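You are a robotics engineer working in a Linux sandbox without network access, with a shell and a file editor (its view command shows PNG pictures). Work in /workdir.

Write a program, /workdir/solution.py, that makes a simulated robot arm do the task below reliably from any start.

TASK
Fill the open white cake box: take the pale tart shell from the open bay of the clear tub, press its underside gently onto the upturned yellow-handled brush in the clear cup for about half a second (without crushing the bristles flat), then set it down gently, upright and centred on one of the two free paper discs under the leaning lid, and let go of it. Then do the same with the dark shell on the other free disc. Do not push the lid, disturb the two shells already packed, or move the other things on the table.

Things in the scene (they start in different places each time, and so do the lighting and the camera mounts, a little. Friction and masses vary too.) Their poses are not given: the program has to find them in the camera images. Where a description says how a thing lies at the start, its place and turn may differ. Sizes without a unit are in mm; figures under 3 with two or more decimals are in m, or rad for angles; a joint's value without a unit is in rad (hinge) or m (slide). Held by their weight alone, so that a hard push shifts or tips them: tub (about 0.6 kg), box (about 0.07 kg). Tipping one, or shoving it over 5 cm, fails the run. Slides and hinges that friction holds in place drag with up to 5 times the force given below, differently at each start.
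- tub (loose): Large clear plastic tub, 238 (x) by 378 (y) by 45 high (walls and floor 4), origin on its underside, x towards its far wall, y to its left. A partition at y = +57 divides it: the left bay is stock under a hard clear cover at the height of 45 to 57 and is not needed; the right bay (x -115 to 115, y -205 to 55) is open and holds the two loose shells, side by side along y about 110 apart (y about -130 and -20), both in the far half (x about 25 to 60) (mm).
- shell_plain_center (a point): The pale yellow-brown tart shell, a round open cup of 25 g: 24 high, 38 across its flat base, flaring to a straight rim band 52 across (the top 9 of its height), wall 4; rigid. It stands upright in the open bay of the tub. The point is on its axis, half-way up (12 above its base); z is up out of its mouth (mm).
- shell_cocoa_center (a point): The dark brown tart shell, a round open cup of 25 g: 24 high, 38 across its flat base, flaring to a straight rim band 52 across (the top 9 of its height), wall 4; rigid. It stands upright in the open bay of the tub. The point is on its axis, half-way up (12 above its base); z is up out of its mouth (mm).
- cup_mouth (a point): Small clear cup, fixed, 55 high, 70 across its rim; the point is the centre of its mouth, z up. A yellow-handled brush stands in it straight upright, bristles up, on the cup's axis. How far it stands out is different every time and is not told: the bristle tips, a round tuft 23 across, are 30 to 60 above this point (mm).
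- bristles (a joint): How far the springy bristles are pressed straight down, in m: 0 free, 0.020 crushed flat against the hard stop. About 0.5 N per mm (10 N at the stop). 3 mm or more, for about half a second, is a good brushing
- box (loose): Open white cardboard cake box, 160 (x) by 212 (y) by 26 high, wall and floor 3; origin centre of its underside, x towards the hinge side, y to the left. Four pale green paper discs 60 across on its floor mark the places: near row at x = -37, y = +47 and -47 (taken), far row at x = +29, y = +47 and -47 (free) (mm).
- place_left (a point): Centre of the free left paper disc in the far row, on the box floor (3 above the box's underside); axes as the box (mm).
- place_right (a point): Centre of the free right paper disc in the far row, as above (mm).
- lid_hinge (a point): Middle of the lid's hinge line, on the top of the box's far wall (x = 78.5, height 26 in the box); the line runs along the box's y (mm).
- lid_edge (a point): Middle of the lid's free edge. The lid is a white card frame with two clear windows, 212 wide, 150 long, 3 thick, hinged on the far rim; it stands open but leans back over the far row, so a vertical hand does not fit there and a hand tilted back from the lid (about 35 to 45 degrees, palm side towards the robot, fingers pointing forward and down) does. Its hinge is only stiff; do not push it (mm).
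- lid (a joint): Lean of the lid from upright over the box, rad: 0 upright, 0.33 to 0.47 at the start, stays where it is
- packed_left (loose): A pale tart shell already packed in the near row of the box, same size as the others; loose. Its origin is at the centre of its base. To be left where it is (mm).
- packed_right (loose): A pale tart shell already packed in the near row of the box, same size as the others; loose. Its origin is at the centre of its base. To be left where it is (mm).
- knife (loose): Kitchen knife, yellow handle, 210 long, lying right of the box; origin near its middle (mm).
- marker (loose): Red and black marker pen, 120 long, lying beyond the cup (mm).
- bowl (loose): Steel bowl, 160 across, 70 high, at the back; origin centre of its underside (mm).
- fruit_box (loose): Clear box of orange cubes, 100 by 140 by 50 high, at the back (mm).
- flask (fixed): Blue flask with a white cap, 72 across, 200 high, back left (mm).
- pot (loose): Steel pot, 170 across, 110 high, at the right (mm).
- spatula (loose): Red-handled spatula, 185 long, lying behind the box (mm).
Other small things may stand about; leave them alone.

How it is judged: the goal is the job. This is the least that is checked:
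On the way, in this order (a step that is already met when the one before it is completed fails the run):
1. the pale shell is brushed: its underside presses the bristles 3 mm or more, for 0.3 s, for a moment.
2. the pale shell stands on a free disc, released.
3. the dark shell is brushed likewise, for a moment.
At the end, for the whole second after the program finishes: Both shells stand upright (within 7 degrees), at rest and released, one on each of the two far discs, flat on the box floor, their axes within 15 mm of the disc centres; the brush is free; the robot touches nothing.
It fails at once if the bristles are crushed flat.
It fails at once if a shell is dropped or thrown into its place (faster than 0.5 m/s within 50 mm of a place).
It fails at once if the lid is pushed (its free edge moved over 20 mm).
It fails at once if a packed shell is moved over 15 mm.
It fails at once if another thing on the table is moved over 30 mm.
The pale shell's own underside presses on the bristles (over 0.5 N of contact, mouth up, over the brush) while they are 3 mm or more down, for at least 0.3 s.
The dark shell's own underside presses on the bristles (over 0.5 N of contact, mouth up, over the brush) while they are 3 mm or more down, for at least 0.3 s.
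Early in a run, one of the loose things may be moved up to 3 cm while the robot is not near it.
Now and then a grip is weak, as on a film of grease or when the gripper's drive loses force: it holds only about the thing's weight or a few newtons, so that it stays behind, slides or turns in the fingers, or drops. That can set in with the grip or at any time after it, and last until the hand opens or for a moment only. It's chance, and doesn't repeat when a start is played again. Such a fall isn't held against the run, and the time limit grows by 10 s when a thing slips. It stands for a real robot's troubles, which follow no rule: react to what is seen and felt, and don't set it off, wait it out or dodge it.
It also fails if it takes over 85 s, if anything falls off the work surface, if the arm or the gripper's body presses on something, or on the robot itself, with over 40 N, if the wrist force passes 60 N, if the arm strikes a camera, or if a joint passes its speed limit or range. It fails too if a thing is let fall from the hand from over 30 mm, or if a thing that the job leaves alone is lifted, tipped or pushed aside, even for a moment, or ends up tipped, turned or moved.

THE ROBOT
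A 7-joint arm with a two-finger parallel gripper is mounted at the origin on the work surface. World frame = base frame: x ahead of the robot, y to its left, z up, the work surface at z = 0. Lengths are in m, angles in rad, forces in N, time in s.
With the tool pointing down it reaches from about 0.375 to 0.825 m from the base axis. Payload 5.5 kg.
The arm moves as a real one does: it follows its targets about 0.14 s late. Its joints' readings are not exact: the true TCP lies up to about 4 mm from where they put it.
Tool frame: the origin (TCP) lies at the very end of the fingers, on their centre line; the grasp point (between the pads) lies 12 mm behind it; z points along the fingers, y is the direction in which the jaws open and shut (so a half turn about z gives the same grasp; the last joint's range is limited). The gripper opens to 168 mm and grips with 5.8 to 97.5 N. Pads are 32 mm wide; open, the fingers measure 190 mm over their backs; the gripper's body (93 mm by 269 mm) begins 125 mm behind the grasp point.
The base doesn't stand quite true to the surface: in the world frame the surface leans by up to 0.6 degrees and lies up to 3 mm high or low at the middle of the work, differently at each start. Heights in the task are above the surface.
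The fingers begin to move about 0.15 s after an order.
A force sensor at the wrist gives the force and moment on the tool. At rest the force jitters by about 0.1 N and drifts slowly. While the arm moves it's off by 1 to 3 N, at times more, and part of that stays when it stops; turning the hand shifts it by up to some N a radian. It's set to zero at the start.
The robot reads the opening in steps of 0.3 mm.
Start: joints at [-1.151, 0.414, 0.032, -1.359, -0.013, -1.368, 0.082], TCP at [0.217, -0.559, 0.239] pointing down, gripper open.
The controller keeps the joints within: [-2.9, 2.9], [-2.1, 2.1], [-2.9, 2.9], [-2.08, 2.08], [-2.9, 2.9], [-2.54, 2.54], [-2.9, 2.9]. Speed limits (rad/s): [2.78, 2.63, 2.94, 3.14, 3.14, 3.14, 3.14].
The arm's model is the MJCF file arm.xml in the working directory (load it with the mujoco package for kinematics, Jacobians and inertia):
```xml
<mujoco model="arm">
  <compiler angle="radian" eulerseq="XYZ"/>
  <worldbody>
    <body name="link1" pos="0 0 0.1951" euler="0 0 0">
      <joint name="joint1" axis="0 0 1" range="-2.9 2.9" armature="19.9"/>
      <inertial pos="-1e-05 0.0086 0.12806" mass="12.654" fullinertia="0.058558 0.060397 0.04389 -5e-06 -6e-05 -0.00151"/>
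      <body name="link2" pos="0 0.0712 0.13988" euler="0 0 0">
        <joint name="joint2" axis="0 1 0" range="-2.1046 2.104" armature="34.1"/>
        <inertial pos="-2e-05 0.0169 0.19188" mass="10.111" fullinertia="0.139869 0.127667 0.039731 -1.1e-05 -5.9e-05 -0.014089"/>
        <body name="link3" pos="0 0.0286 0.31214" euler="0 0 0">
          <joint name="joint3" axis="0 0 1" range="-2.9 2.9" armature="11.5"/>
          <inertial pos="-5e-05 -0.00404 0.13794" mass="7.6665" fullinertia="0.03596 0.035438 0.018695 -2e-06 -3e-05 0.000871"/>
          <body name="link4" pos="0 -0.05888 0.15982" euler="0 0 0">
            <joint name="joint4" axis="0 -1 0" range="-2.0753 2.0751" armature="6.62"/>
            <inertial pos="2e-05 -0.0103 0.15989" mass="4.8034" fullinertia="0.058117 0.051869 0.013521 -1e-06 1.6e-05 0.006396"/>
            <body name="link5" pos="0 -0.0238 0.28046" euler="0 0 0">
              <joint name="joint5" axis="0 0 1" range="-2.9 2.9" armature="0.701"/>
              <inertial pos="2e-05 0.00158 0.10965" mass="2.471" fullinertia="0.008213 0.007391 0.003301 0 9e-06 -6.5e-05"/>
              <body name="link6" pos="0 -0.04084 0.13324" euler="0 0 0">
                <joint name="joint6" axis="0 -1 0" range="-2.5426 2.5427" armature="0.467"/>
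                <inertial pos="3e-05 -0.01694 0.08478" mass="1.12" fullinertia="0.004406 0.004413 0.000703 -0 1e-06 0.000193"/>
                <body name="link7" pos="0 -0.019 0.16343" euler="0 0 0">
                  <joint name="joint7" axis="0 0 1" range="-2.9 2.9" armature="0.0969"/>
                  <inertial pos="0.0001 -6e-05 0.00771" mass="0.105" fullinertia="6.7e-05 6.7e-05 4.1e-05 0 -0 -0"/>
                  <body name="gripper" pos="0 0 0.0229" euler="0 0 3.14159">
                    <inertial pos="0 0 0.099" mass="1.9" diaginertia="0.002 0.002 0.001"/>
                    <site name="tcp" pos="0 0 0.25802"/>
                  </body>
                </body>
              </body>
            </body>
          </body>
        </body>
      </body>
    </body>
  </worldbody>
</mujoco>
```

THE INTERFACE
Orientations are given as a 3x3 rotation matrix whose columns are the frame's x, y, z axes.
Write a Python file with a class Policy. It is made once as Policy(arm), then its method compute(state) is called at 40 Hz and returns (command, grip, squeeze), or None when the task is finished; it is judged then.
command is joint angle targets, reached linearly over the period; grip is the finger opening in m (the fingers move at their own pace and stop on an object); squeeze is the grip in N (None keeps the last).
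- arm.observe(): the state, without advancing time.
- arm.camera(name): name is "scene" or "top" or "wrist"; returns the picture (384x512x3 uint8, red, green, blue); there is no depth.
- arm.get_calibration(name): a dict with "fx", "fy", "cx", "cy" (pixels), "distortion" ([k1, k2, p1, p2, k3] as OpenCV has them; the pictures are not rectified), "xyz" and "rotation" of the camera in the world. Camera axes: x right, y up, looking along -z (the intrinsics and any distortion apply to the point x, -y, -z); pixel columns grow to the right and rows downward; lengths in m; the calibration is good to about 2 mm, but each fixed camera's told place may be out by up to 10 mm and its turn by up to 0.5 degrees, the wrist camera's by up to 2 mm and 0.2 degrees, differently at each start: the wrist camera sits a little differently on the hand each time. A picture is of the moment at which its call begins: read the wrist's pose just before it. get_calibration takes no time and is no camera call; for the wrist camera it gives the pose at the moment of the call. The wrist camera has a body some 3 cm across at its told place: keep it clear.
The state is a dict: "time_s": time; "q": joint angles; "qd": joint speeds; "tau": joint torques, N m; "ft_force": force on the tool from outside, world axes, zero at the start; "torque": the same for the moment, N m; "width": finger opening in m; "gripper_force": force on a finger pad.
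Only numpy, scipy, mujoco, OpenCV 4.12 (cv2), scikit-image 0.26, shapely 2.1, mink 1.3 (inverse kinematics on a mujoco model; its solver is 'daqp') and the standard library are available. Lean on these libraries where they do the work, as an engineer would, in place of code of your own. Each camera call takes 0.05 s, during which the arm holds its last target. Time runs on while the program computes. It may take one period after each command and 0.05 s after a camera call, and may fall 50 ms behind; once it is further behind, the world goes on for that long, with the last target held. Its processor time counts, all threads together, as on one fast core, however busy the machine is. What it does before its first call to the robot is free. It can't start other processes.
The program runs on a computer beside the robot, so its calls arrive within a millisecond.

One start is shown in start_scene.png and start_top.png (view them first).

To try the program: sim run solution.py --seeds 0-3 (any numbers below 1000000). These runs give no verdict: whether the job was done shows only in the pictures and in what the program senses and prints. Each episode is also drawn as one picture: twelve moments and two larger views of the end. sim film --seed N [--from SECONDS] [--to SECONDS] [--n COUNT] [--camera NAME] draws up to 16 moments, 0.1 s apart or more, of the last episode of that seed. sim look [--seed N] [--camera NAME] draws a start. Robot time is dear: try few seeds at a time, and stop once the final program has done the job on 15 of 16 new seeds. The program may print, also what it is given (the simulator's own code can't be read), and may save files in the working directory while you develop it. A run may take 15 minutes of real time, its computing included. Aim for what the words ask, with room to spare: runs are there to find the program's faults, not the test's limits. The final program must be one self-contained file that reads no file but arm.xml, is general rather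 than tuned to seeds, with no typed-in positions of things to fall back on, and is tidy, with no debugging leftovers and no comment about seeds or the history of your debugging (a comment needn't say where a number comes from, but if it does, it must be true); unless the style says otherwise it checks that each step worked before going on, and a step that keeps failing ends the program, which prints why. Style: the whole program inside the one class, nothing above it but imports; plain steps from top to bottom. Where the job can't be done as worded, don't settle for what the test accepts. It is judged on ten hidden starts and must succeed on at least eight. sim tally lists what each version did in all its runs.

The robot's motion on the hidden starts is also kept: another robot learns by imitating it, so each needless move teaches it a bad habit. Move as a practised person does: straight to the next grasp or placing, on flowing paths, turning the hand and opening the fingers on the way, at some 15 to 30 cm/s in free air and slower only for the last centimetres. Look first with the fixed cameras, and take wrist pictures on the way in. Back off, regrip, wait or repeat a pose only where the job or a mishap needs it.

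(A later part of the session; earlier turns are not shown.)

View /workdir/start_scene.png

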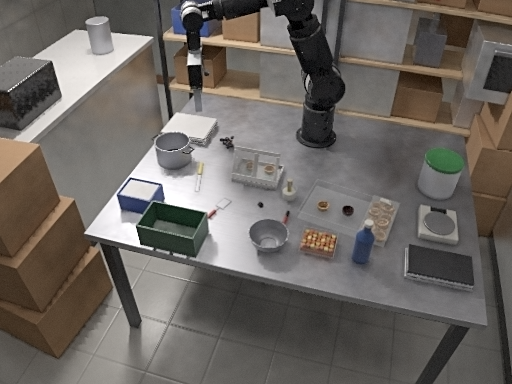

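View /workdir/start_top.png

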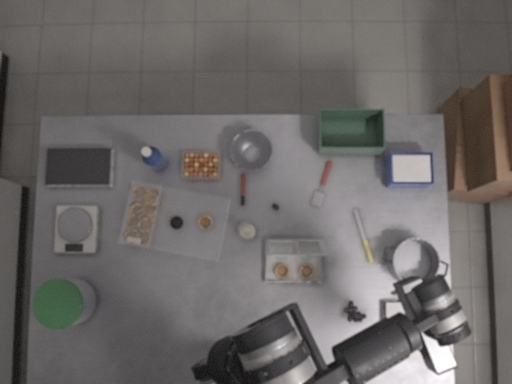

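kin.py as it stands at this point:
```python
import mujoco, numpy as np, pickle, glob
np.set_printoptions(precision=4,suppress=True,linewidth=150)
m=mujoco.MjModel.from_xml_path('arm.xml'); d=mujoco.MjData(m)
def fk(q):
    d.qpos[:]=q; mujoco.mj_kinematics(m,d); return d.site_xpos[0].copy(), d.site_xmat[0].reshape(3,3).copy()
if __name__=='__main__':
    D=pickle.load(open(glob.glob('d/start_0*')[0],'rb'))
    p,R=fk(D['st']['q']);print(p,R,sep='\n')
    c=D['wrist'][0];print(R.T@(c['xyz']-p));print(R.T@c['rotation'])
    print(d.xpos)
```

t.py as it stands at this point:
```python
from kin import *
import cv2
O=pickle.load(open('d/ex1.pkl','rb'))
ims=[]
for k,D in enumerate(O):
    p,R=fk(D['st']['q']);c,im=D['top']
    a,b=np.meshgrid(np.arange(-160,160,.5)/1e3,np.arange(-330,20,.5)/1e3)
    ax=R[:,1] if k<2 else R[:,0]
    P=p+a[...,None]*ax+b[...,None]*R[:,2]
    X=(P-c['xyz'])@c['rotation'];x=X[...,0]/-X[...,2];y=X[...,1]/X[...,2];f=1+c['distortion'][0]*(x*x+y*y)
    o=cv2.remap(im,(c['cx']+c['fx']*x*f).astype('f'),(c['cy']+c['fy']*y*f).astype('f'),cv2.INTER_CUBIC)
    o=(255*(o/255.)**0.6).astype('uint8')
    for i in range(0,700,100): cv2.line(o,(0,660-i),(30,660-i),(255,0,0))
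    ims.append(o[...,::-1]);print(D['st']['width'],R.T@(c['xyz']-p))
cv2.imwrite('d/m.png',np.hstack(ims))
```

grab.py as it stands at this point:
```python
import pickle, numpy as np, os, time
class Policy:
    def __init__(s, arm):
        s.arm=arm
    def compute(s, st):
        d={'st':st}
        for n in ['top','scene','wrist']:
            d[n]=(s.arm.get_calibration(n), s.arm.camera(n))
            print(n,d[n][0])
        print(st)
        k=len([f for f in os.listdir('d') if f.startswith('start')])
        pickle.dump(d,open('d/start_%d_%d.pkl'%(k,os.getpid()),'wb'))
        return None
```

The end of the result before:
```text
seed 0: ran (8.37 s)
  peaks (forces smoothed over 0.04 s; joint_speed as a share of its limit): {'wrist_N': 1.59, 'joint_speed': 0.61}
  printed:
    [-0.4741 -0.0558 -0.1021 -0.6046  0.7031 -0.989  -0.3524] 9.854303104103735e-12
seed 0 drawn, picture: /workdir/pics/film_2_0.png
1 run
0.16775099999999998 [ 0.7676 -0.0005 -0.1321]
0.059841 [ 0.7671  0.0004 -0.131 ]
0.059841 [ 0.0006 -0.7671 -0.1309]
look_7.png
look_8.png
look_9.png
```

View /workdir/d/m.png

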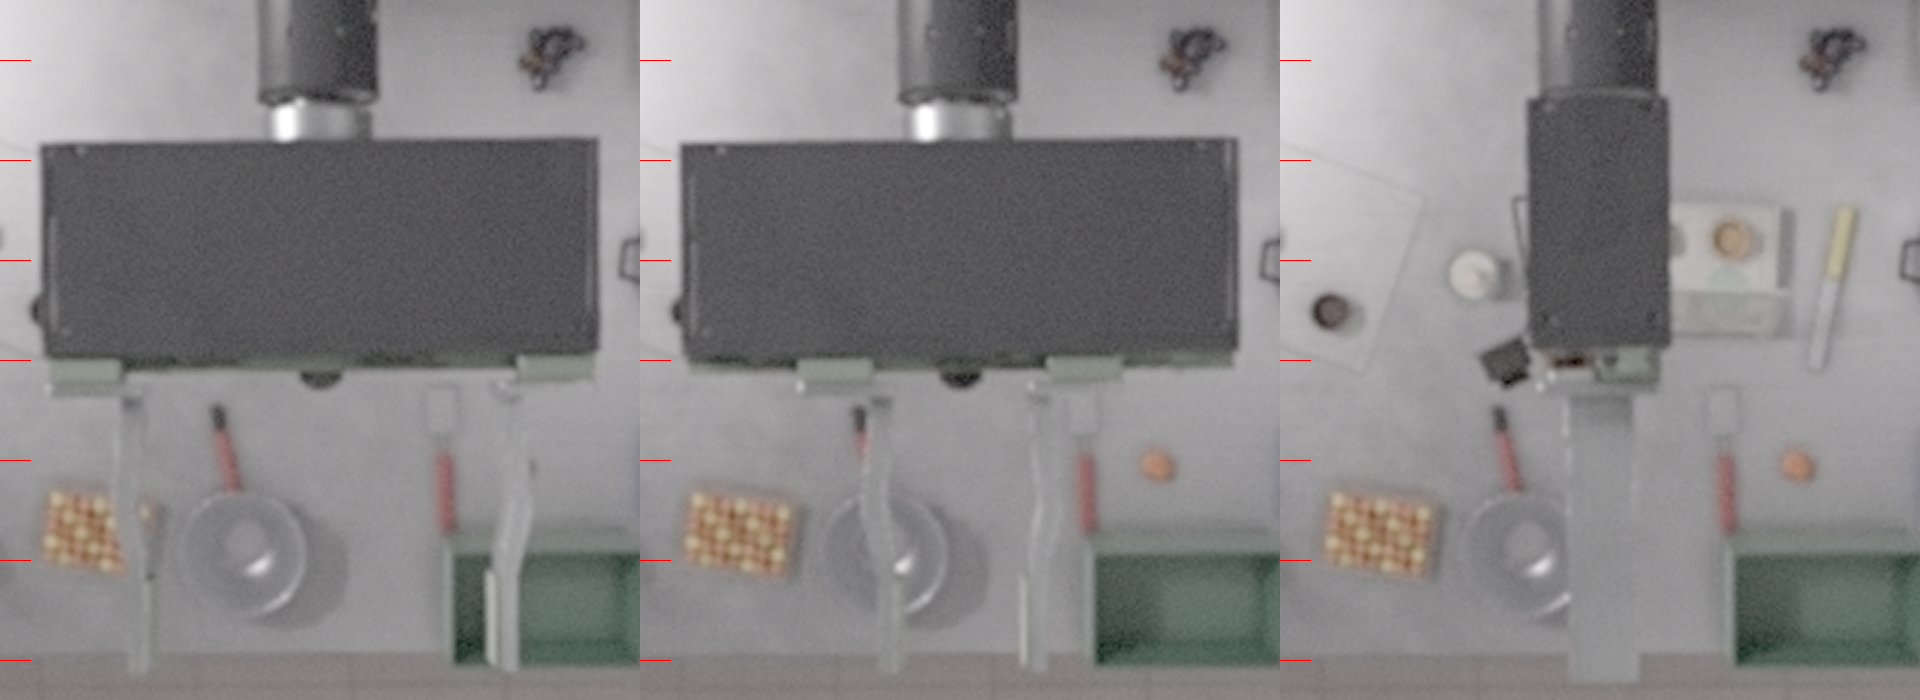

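```bash
cd /workdir; sed -i "s/            print(n,d\[n\]\[0\])//; s/        print(st)//" grab.py; rm d/start_*; sed -i "s#open('d/start_%d_%d.pkl'%(k,os.getpid()),'wb')#open('d/start_%s.pkl'%abs(hash(tuple(d['top'][0]['xyz']))),'wb')#" grab.py; sim run grab.py --seeds 0-27 | grep -c ran; cat > vis.py <<'E'
from kin import *
import cv2
def proj(c,P):
    X=(P-c['xyz'])@c['rotation'];x=X[...,0]/-X[...,2];y=X[...,1]/X[...,2];f=1+c['distortion'][0]*(x*x+y*y)
    return np.stack([c['cx']+c['fx']*x*f,c['cy']+c['fy']*y*f],-1)
def ortho(c,im,z,xr=(0.2,0.9),yr=(-0.5,0.62),s=0.002):
    Y,X=np.meshgrid(np.arange(yr[1],yr[0],-s),np.arange(xr[1],xr[0],-s))
    uv=proj(c,np.stack([X,Y,np.full_like(X,z)],-1)).astype('f')
    return cv2.remap(im,uv[...,0],uv[...,1],cv2.INTER_CUBIC)
def starts(): return [pickle.load(open(f,'rb')) for f in sorted(glob.glob('d/start_*'))]
def tile(ims,n):
    ims=list(ims)
    while len(ims)%n: ims.append(np.zeros_like(ims[0]))
    return np.vstack([np.hstack(ims[i:i+n]) for i in range(0,len(ims),n)])
E
cat > t.py <<'E'
from vis import *
ims=[]
for D in starts()[:10]:
    for n,z in (('top',0.025),('scene',0.04)):
        o=ortho(*D[n],z,s=0.0025)
        f=cv2.GaussianBlur(o.astype('f'),(0,0),1)+8;L=np.log(f);L-=L.mean(2,keepdims=True);L-=np.median(L,(0,1))
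        ims+=[o,np.clip(128+L*900,0,255).astype('uint8')]
cv2.imwrite('d/m.png',tile(ims,4)[...,::-1])
E
python t.py
```

View /workdir/d/m.png

```text
28
```

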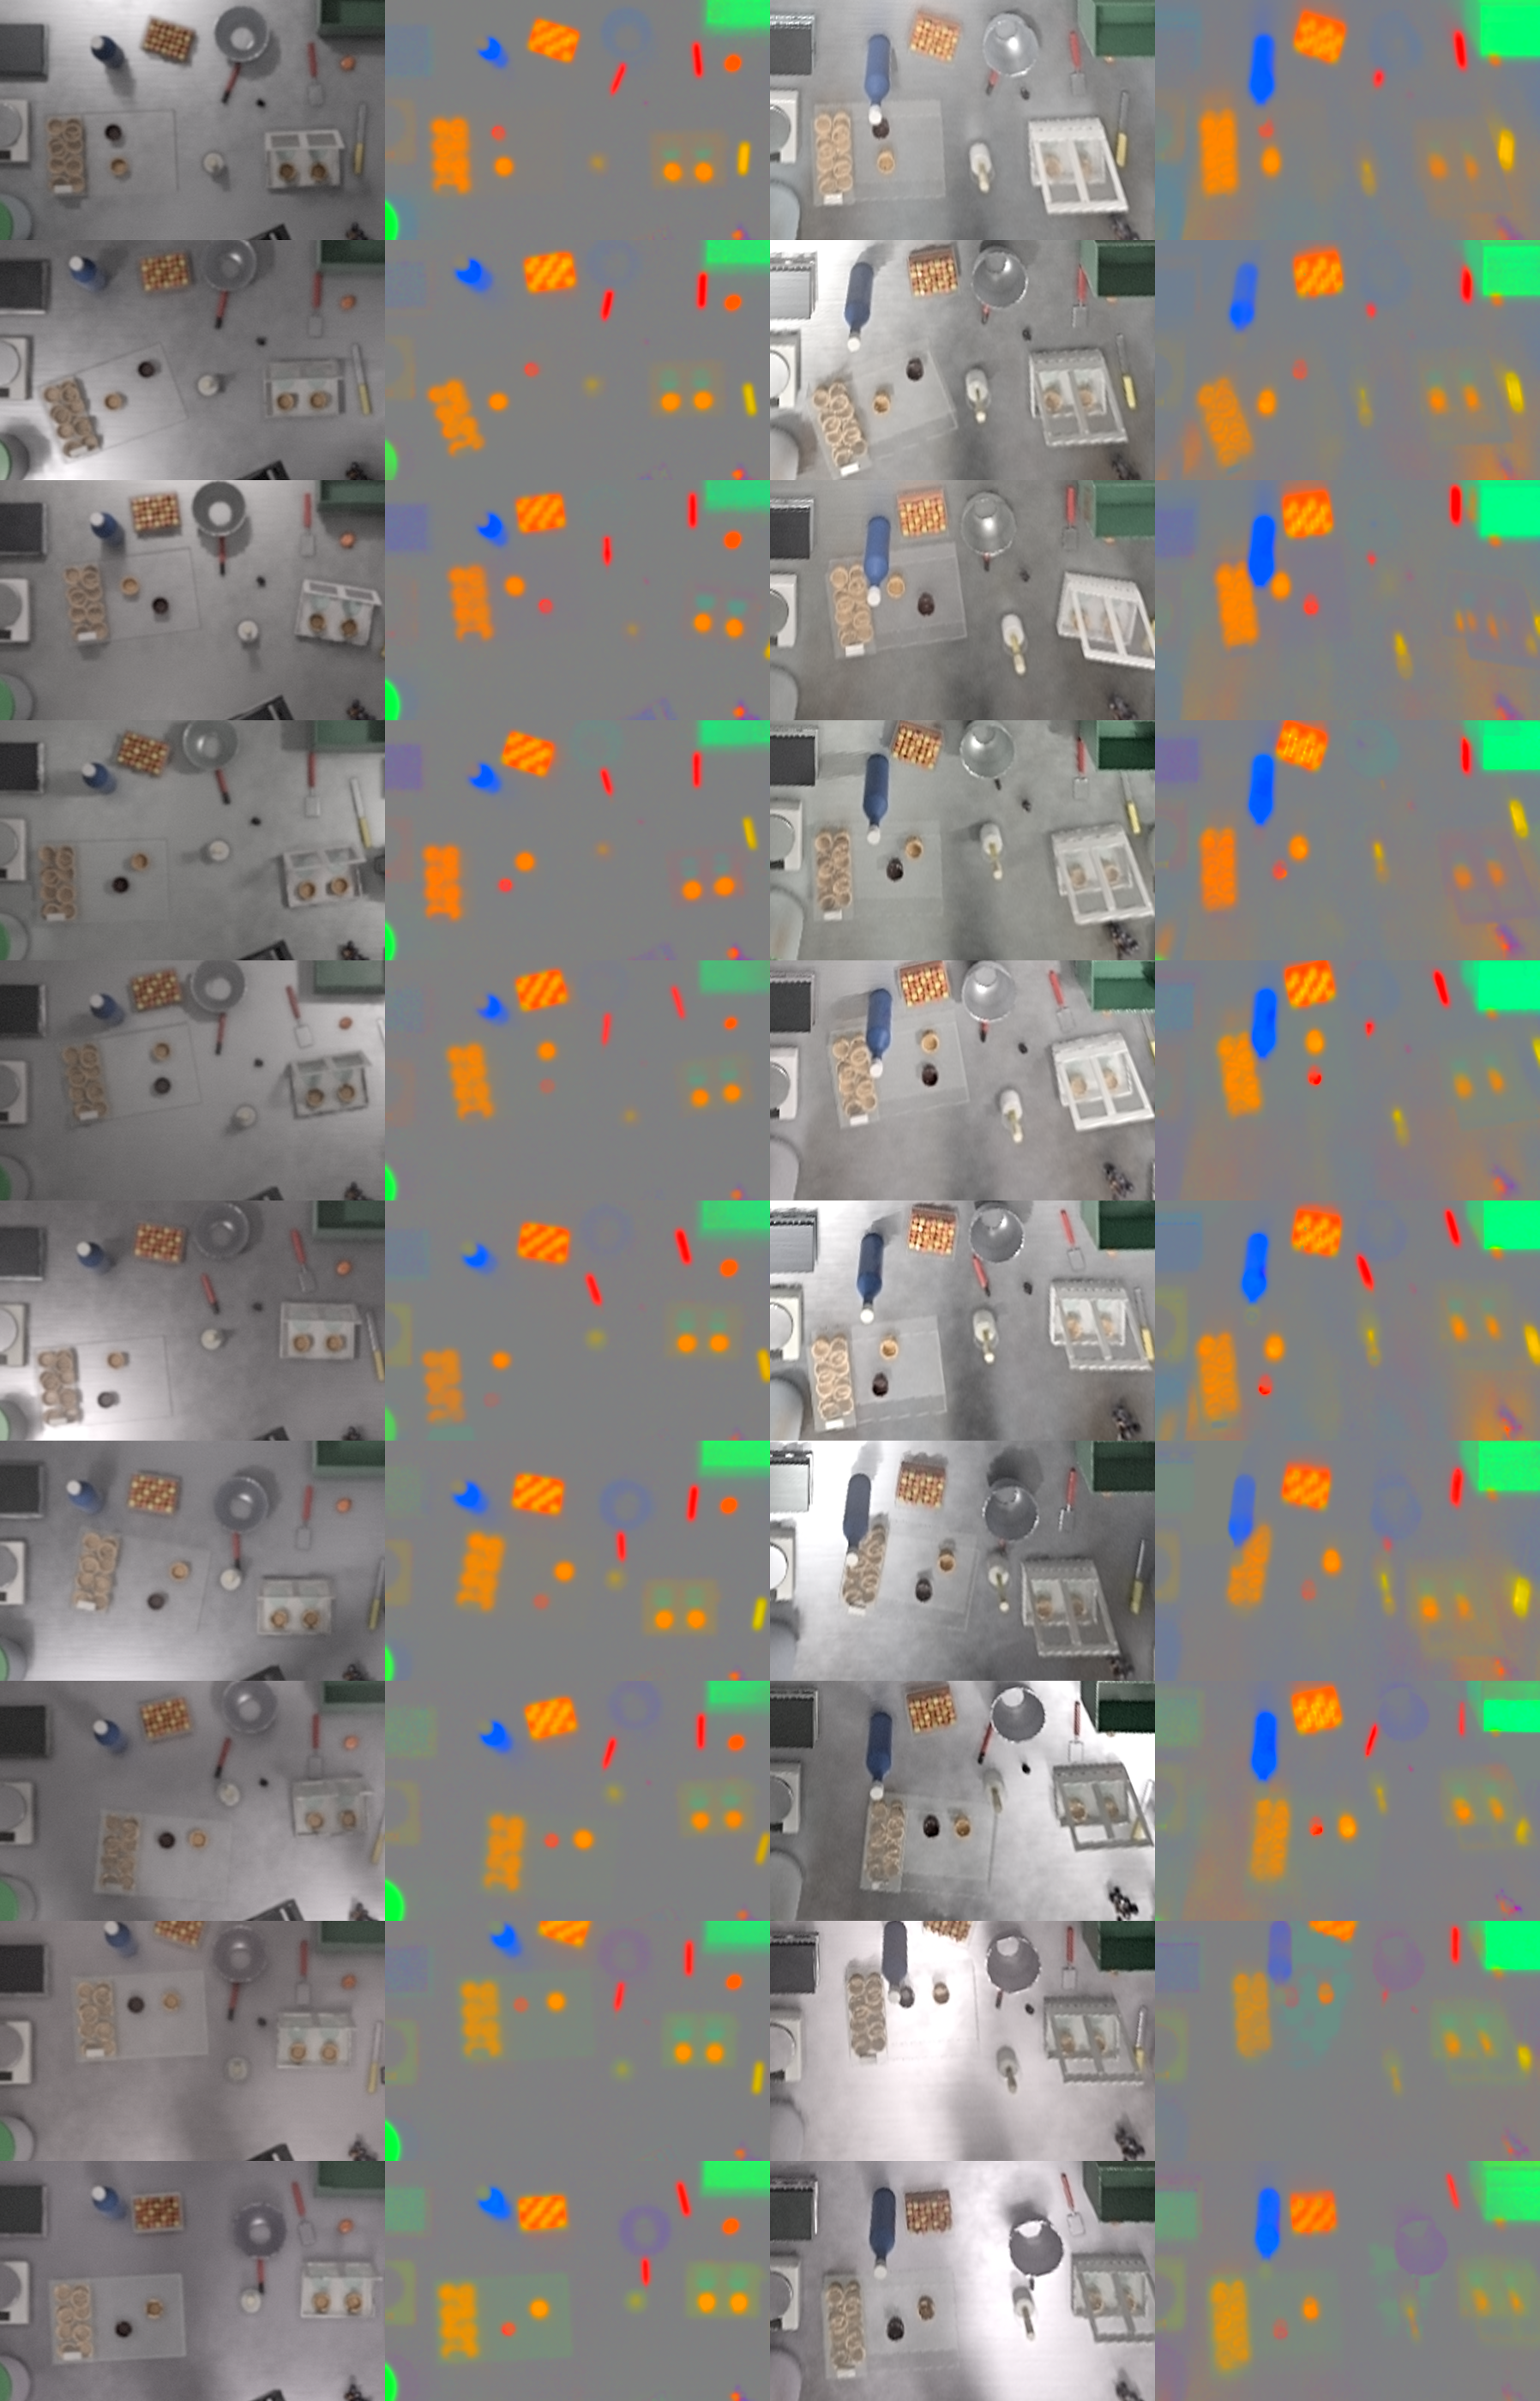

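```bash
cd /workdir; cat > top.py <<'E'
from vis import *
from skimage.feature import peak_local_max
S=0.002;X0,Y0=0.9,0.65
def plan_view(shot,z):
    o=ortho(*shot,z,xr=(0.2,X0),yr=(-0.55,Y0),s=S)
    L=np.log(o.astype('f')+8);return o,L-np.median(L[::4,::4],(0,1))
xy=lambda r,c:np.array([X0-r*S,Y0-c*S])
def G(a,s):return cv2.GaussianBlur(a,(0,0),s/S)
def detect(D):
    o,L=plan_view(D['top'],0.02)
    warm=G(L[...,0]-L[...,2],.003);red=G(L[...,0]-L[...,1],.003)
    n,lab,st,cen=cv2.connectedComponentsWithStats((warm>0.13).astype('uint8'))
    stock=[];rounds=[]
    for i in range(1,n):
        if st[i,4]<150: continue
        w=np.where(lab==i,warm,0);mk=w>0.5*np.percentile(w[w>0],85)
        pts=np.argwhere(mk).astype('f');(r,c),(a,b),ang=cv2.minAreaRect(pts)
        hue=red[mk].mean()/warm[mk].mean();l,s=max(a,b)*S,min(a,b)*S
        if l>.17 and s>.07 and .2<hue<.55: stock.append((xy(r,c),np.radians(ang if a>b else ang+90),l,s,hue))
        if .04<s and l<.07 and .2<hue<.55: rounds.append((xy(*pts.mean(0)),l,s,hue,warm[mk].mean()))
    stock.sort(key=lambda s:abs(s[2]-.215)+abs(s[3]-.1))
    c,yaw=stock[0][:2];yaw=(yaw+np.pi/2)%np.pi-np.pi/2
    Rt=np.array([[np.cos(yaw),-np.sin(yaw)],[np.sin(yaw),np.cos(yaw)]]);t=c-Rt@[0,.113]
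    r,c=np.mgrid[:o.shape[0],:o.shape[1]];P=(np.stack([X0-r*S,Y0-c*S],-1)-t)@Rt
    bay=(abs(P[...,0])<.11)&(P[...,1]>-.2)&(P[...,1]<.05)
    lum=L.mean(2);dk=(G(lum,.035)-G(lum,.012))*bay
    dark=xy(*np.unravel_index(dk.argmax(),dk.shape))
    inb=[q for q in rounds if np.all(abs((q[0]-t)@Rt-[0,-.075])<[.115,.13])]
    pale=max(inb,key=lambda q:q[4])
    pairs=[(a[0],b[0]) for a in rounds for b in rounds if a[0][1]>b[0][1] and abs(np.linalg.norm(a[0]-b[0])-.094)<.015 and not any(a is q or b is q for q in inb)]
    a,b=pairs[0];by=(a-b)/np.linalg.norm(a-b);bx=np.array([by[1],-by[0]])
    sc=1e9
    for sh,z in ((D['top'],.06),(D['scene'],.06)):
        _,M=plan_view(sh,z);y=M[...,1]-M[...,2]-np.maximum(0,M[...,0]-M[...,1]-0.03)
        sc=np.minimum(sc,G(y,.01)-G(y,.025))
    Pw=np.stack([X0-r*S,Y0-c*S],-1)
    Pb=(Pw-((a+b)/2+.037*bx))@np.c_[bx,by]
    free=~((abs(P[...,0])<.13)&(abs(P[...,1]+.02)<.2))&~((abs(Pb[...,0])<.1)&(abs(Pb[...,1])<.125))
    pk=peak_local_max(sc*free,min_distance=15,num_peaks=4)
    return dict(o=o,tub=t,Rt=Rt,yaw=yaw,dark=dark,pale=pale[0],a=a,b=b,left=a+.066*bx,byaw=np.arctan2(bx[1],bx[0]),stock=stock[0][2:],ns=(len(stock),len(rounds),len(pairs)),dk=dk.max(),pi=pale[1:],cups=[(xy(*p),sc[tuple(p)]) for p in pk])
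if __name__=='__main__':
    ims=[];R=[]
    for D in starts():
        r=detect(D);o=r['o'].copy();R.append(r)
        px=lambda p:(int((Y0-p[1])/S),int((X0-p[0])/S))
        cv2.polylines(o,[np.array([px(r['tub']+r['Rt']@p) for p in [(-.119,-.209),(.119,-.209),(.119,.169),(-.119,.169)]])],True,(0,255,0))
        for k in ('dark','pale','a','b','left'):cv2.circle(o,px(r[k]),2,(255,0,0),-1)
        for i,(p,s) in enumerate(r['cups']):cv2.putText(o,'%d'%(s*1000),px(p),0,.5,(0,0,255),2)
        ims.append(o)
        print(r['ns'],'left',r['left'].round(3),'r%.3f'%np.linalg.norm(r['left']),'yaw %.0f'%np.degrees(r['byaw']),'d %.3f'%np.linalg.norm(r['a']-r['b']),'| pale',((r['pale']-r['tub'])@r['Rt']).round(3),'dark',((r['dark']-r['tub'])@r['Rt']).round(3),'r %.2f %.2f'%(np.linalg.norm(r['pale']),np.linalg.norm(r['dark'])),np.round(r['stock'],3),'%.2f'%r['dk'],np.round(r['pi'],3))
    pickle.dump(R,open('d/lay.pkl','wb'))
    cv2.imwrite('d/m.png',tile(ims[:15],3)[...,::-1])
E
python top.py
```

View /workdir/d/m.png

```text
(1, 3, 1) left [ 0.467 -0.217] r0.515 yaw -0 d 0.092 | pale [-0.036 -0.041] dark [ 0.066 -0.024] r 0.50 0.60 [0.217 0.104 0.461] 0.74 [0.044 0.044 0.447 0.343]
(1, 3, 1) left [ 0.496 -0.209] r0.538 yaw 2 d 0.095 | pale [ 0.001 -0.02 ] dark [ 0.057 -0.14 ] r 0.52 0.56 [0.212 0.104 0.462] 0.66 [0.048 0.044 0.458 0.301]
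(1, 3, 1) left [ 0.552 -0.316] r0.636 yaw -9 d 0.094 | pale [ 0.03  -0.023] dark [-0.036 -0.102] r 0.64 0.56 [0.212 0.099 0.493] 0.69 [0.048 0.045 0.47  0.317]
(1, 3, 1) left [ 0.472 -0.268] r0.542 yaw 7 d 0.095 | pale [ 0.053 -0.131] dark [-0.013 -0.074] r 0.53 0.50 [0.214 0.101 0.535] 0.76 [0.046 0.044 0.498 0.338]
(1, 3, 1) left [ 0.566 -0.288] r0.635 yaw 9 d 0.094 | pale [ 0.05  -0.124] dark [-0.048 -0.109] r 0.66 0.56 [0.214 0.102 0.499] 0.49 [0.048 0.047 0.496 0.251]
Traceback (most recent call last):
  File "/workdir/top.py", line 44, in <module>
    r=detect(D);o=r['o'].copy();R.append(r)
  File "/workdir/top.py", line 22, in detect
    c,yaw=stock[0][:2];yaw=(yaw+np.pi/2)%np.pi-np.pi/2
          ~~~~~^^^
IndexError: list index out of range
```

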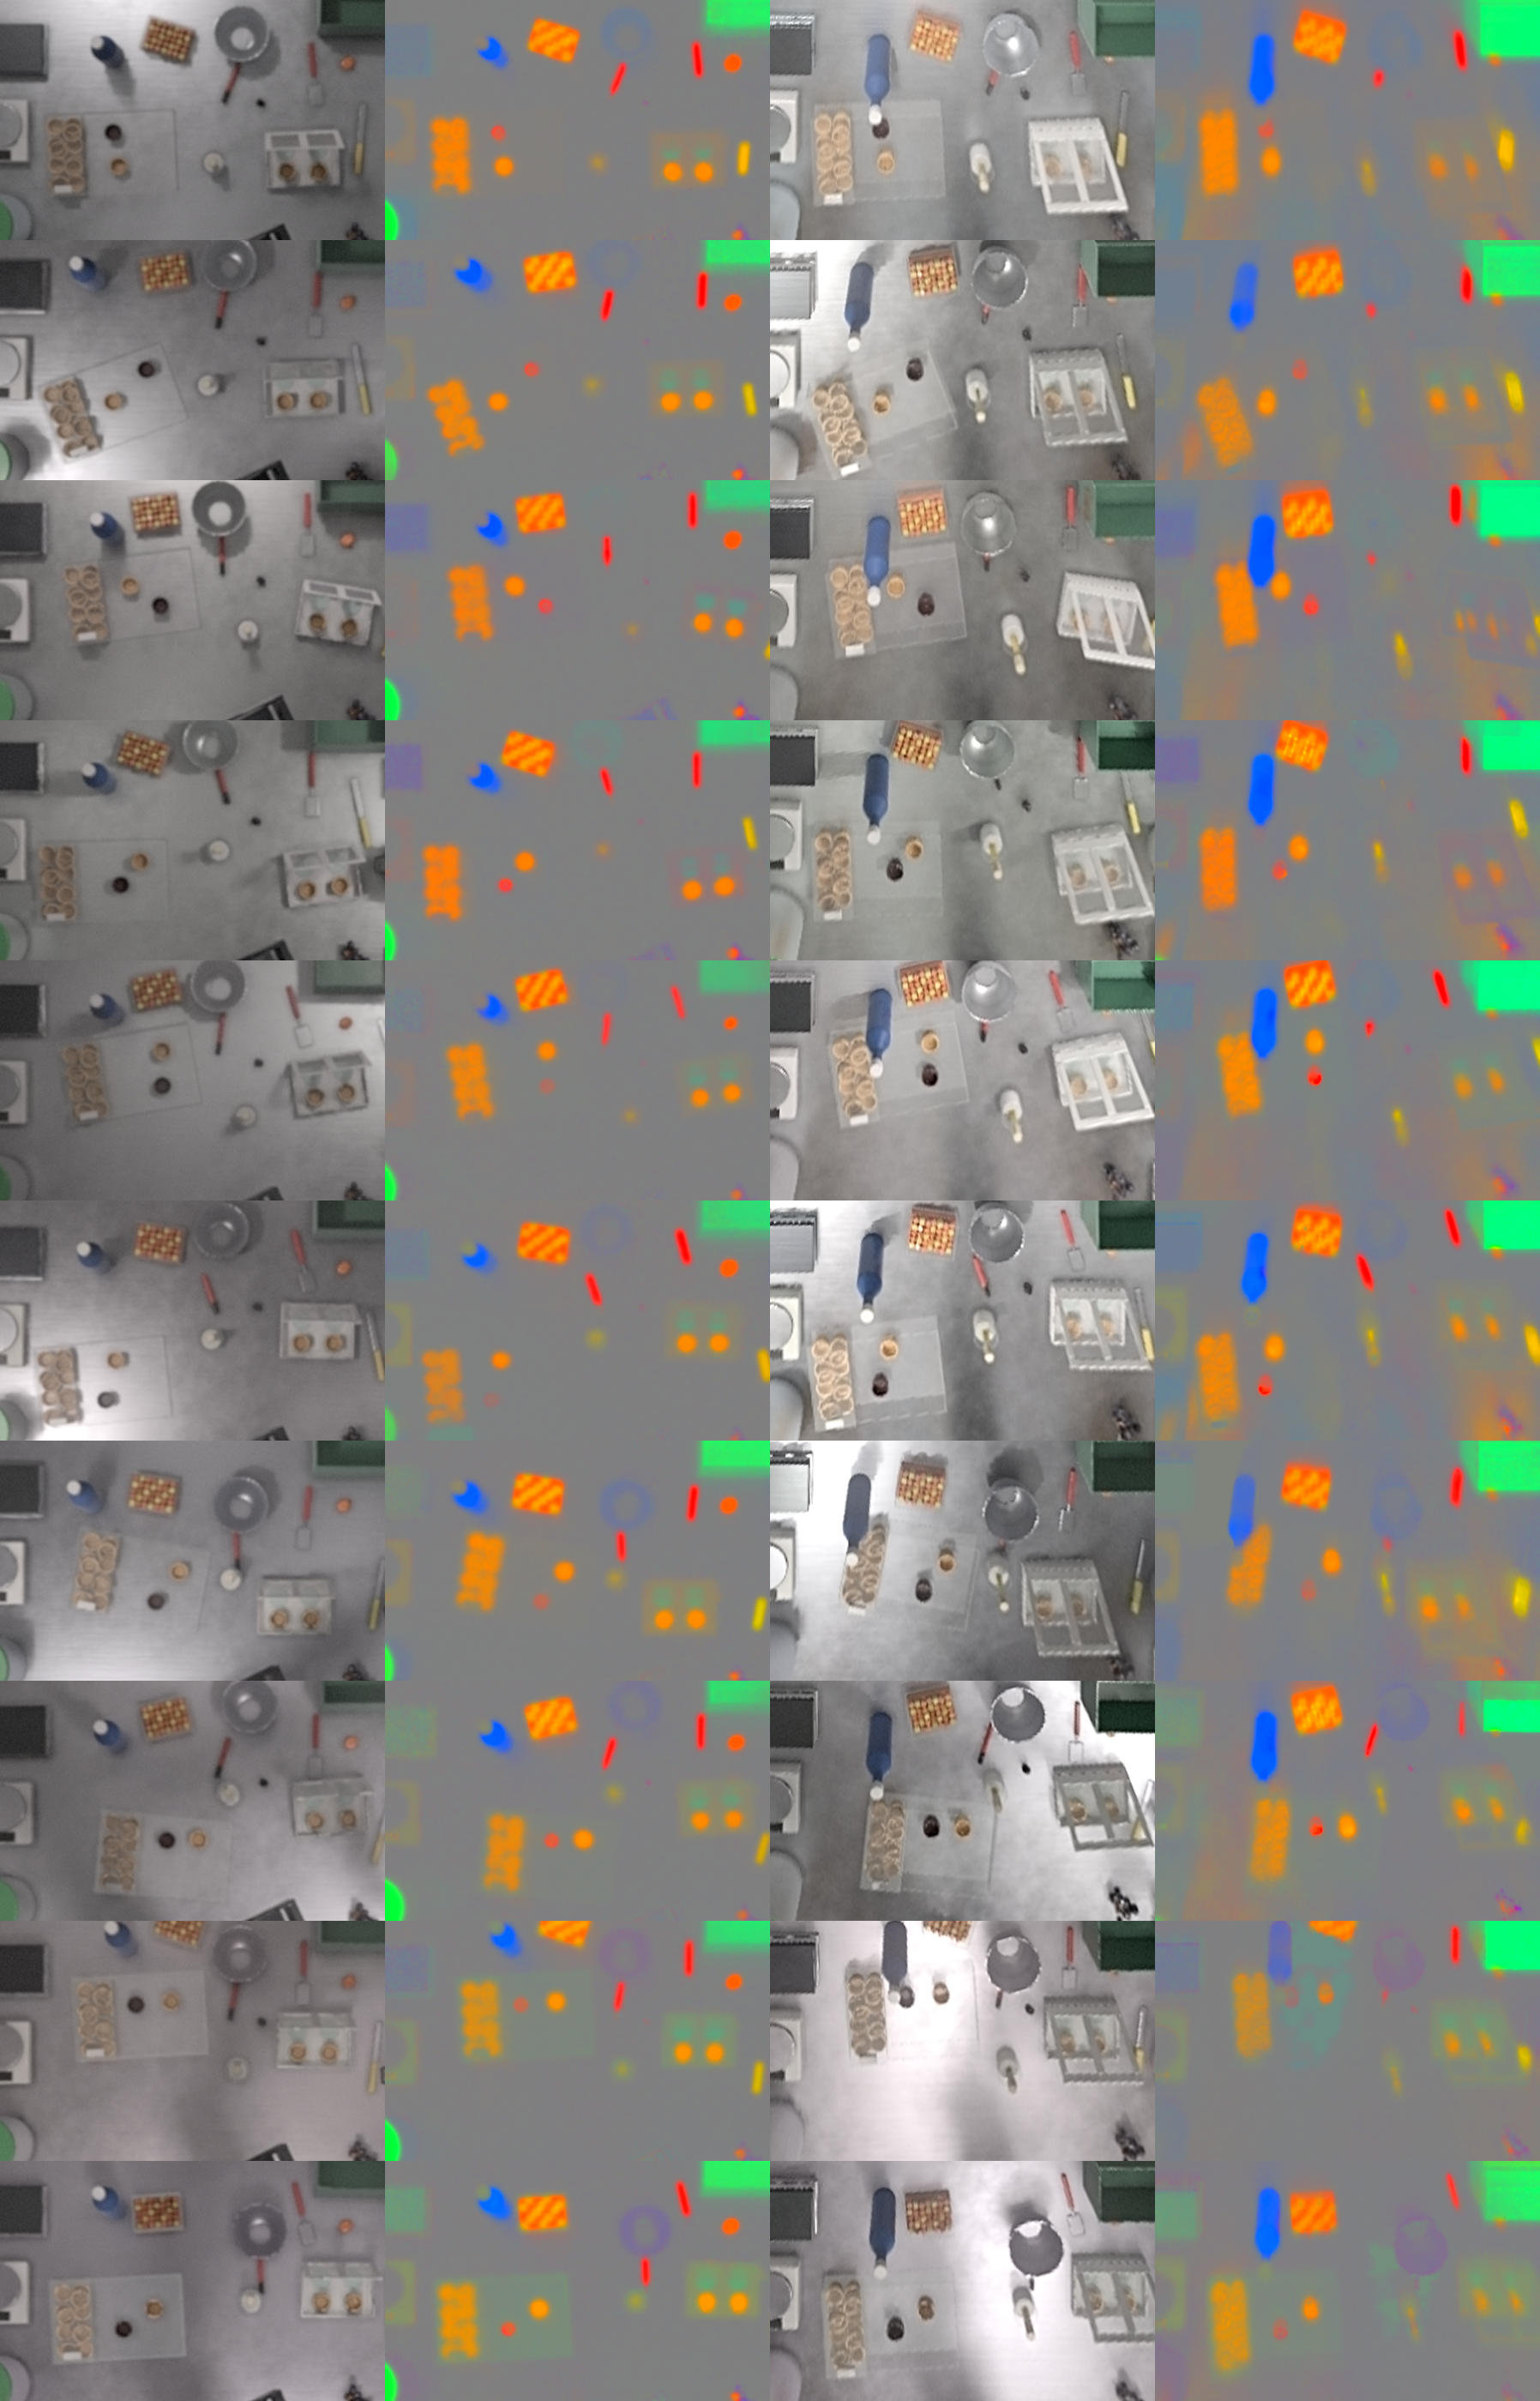

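```bash
cd /workdir; python - <<'E'
s=open('top.py').read()
a=s.index("    n,lab,st");b=s.index("    sc=1e9")
s=s[:a]+'''    green=G(L[...,1]-L[...,0],.003)
    pastry=np.clip((warm-2*np.maximum(0,red-.62*warm)-3*np.maximum(0,.2*warm-red)-.03)/.12,0,1)
    small=pastry[::2,::2];u,v=np.mgrid[-34:35,-34:35]*-2*S;best=(-9,)
    for yaw in np.radians(np.arange(-50,51,2)):
        al,ac=abs(u*np.cos(yaw)+v*np.sin(yaw)),abs(v*np.cos(yaw)-u*np.sin(yaw))
        box=lambda l,w:np.clip((l-al)/.004+.5,0,1)*np.clip((w-ac)/.004+.5,0,1)
        i=box(.105,.048);r=box(.12,.063)-i
        f=cv2.filter2D(small,-1,(i/i.sum()-.5*r/r.sum()).astype('f'))
        best=max(best,(f.max(),yaw,np.unravel_index(f.argmax(),f.shape)))
    yaw=best[1];c=xy(*(2*np.array(best[2])));stock=[(0,0,best[0])]
    Rt=np.array([[np.cos(yaw),-np.sin(yaw)],[np.sin(yaw),np.cos(yaw)]]);t=c-Rt@[0,.113]
    r,c=np.mgrid[:o.shape[0],:o.shape[1]];P=(np.stack([X0-r*S,Y0-c*S],-1)-t)@Rt
    bay=(abs(P[...,0])<.11)&(P[...,1]>-.2)&(P[...,1]<.04)
    lum=L.mean(2);dk=(G(lum,.035)-G(lum,.012))*bay
    dark=xy(*np.unravel_index(dk.argmax(),dk.shape))
    w=np.maximum(warm-2*np.maximum(0,red-.62*warm)-3*np.maximum(0,.2*warm-red),0)
    blob=G(w,.014)-G(w,.03)
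    pale=(xy(*np.unravel_index((blob*bay).argmax(),dk.shape)),(blob*bay).max())
    tub=(abs(P[...,0])<.13)&(abs(P[...,1]+.02)<.2)
    rounds=[(xy(*p),blob[tuple(p)]) for p in peak_local_max(blob*~tub,min_distance=12,num_peaks=12)]
    gr=G(green,.012);at=lambda m,p:m[int(np.clip((X0-p[0])/S,0,m.shape[0]-1)),int(np.clip((Y0-p[1])/S,0,m.shape[1]-1))]
    pairs=[]
    for a,sa in rounds:
        for b,sb in rounds:
            if a[1]>b[1] and abs(np.linalg.norm(a-b)-.094)<.012:
                by=(a-b)/np.linalg.norm(a-b);bx=np.array([by[1],-by[0]])
                pairs.append((min(sa,sb)+min(at(gr,a+.06*bx),at(gr,b+.06*bx)),a,b))
    pairs.sort(key=lambda p:-p[0]);_,a,b=pairs[0];by=(a-b)/np.linalg.norm(a-b);bx=np.array([by[1],-by[0]])
'''+s[b:]
s=s.replace("ns=(len(stock),len(rounds),len(pairs))","ns=np.round([p[0] for p in pairs[:2]],3)")
open('top.py','w').write(s)
E
python top.py
```

View /workdir/d/m.png

```text
[0.213 0.017] left [ 0.468 -0.216] r0.515 yaw -0 d 0.094 | pale [-0.039 -0.04 ] dark [ 0.061 -0.023] r 0.50 0.60 [0.803] 0.74 [0.185]
[0.204 0.041] left [ 0.494 -0.204] r0.534 yaw 4 d 0.098 | pale [-0.003 -0.018] dark [ 0.053 -0.138] r 0.52 0.56 [0.83] 0.66 [0.162]
[0.228] left [ 0.553 -0.317] r0.638 yaw -10 d 0.093 | pale [ 0.029 -0.022] dark [-0.038 -0.102] r 0.64 0.56 [0.829] 0.69 [0.174]
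[0.201 0.033] left [ 0.471 -0.27 ] r0.543 yaw 7 d 0.097 | pale [ 0.05  -0.131] dark [-0.016 -0.073] r 0.53 0.50 [0.843] 0.76 [0.184]
[0.145 0.032] left [ 0.567 -0.288] r0.636 yaw 8 d 0.095 | pale [ 0.046 -0.123] dark [-0.053 -0.107] r 0.66 0.56 [0.826] 0.49 [0.137]
[0.199 0.034] left [ 0.55  -0.257] r0.607 yaw 1 d 0.094 | pale [ 0.06 -0.06] dark [-0.056 -0.021] r 0.52 0.45 [0.725] 0.42 [0.122]
[0.175 0.029] left [ 0.444 -0.191] r0.483 yaw 1 d 0.094 | pale [ 0.046 -0.125] dark [-0.056 -0.075] r 0.53 0.46 [0.823] 0.44 [0.163]
[0.16  0.049] left [ 0.56  -0.297] r0.634 yaw 2 d 0.096 | pale [ 0.058 -0.114] dark [ 0.044 -0.023] r 0.44 0.45 [0.832] 0.64 [0.177]
[0.205 0.005] left [ 0.584 -0.249] r0.635 yaw -1 d 0.094 | pale [ 0.031 -0.108] dark [ 0.028 -0.005] r 0.68 0.69 [0.8] 0.51 [0.15]
[0.232 0.1  ] left [ 0.554 -0.319] r0.639 yaw -1 d 0.094 | pale [ 0.026 -0.12 ] dark [-0.033 -0.028] r 0.50 0.49 [0.836] 0.67 [0.19]
[0.235 0.059] left [ 0.498 -0.315] r0.589 yaw 6 d 0.095 | pale [ 0.026 -0.045] dark [ 0.006 -0.137] r 0.49 0.44 [0.824] 0.72 [0.18]
[0.245 0.004] left [ 0.509 -0.149] r0.530 yaw -11 d 0.092 | pale [-0.056 -0.025] dark [-0.004 -0.115] r 0.44 0.43 [0.844] 0.61 [0.152]
[0.216 0.077] left [ 0.523 -0.271] r0.589 yaw -10 d 0.093 | pale [ 0.012 -0.007] dark [-0.05  -0.101] r 0.61 0.52 [0.824] 0.72 [0.151]
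[0.21  0.024] left [ 0.537 -0.33 ] r0.630 yaw 11 d 0.096 | pale [ 0.04  -0.048] dark [-0.05  -0.055] r 0.67 0.58 [0.813] 0.66 [0.181]
[0.198 0.038] left [ 0.511 -0.247] r0.567 yaw -11 d 0.094 | pale [-0.014 -0.055] dark [ 0.061 -0.007] r 0.47 0.56 [0.838] 0.76 [0.185]
[0.201 0.04 ] left [ 0.607 -0.182] r0.634 yaw 7 d 0.095 | pale [ 0.033 -0.11 ] dark [-0.061 -0.084] r 0.52 0.44 [0.828] 0.59 [0.171]
[0.197 0.039] left [ 0.584 -0.115] r0.595 yaw -5 d 0.096 | pale [ 0.053 -0.042] dark [-0.028 -0.095] r 0.56 0.47 [0.827] 0.45 [0.136]
[0.197 0.033] left [ 0.532 -0.233] r0.581 yaw 2 d 0.096 | pale [ 0.037 -0.123] dark [ 0.024 -0.017] r 0.55 0.59 [0.841] 0.49 [0.144]
[0.191 0.039] left [ 0.53  -0.306] r0.612 yaw -7 d 0.099 | pale [ 0.048 -0.044] dark [-0.028 -0.112] r 0.69 0.59 [0.818] 0.63 [0.18]
[0.184 0.023] left [ 0.539 -0.201] r0.575 yaw 9 d 0.097 | pale [ 0.057 -0.055] dark [-0.04  -0.091] r 0.60 0.50 [0.829] 0.53 [0.159]
[0.187 0.026] left [ 0.59  -0.117] r0.601 yaw 6 d 0.095 | pale [ 0.02  -0.095] dark [-0.027 -0.018] r 0.61 0.62 [0.837] 0.49 [0.149]
[0.223 0.062] left [ 0.474 -0.231] r0.527 yaw -1 d 0.094 | pale [ 0.032 -0.037] dark [-0.014 -0.144] r 0.61 0.57 [0.827] 0.68 [0.171]
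[0.168 0.03 ] left [ 0.529 -0.263] r0.591 yaw -10 d 0.095 | pale [ 0.028 -0.143] dark [ 0.016 -0.027] r 0.46 0.52 [0.775] 0.52 [0.136]
[0.235 0.006] left [ 0.465 -0.25 ] r0.528 yaw -8 d 0.097 | pale [ 0.013 -0.127] dark [ 0.038 -0.034] r 0.60 0.65 [0.817] 0.72 [0.166]
[0.191 0.051] left [ 0.424 -0.268] r0.502 yaw -4 d 0.094 | pale [ 0.013 -0.112] dark [-0.03  -0.035] r 0.57 0.55 [0.818] 0.78 [0.171]
[0.195 0.058] left [ 0.396 -0.282] r0.486 yaw -0 d 0.094 | pale [-0.05  -0.004] dark [ 0.049 -0.1  ] r 0.43 0.44 [0.851] 0.67 [0.177]
[0.196 0.086] left [ 0.488 -0.233] r0.540 yaw 6 d 0.095 | pale [ 0.025 -0.044] dark [-0.056 -0.101] r 0.69 0.59 [0.817] 0.67 [0.18]
[0.204 0.031] left [ 0.521 -0.299] r0.601 yaw -9 d 0.097 | pale [-0.041 -0.099] dark [ 0.057 -0.015] r 0.45 0.57 [0.857] 0.68 [0.164]
```

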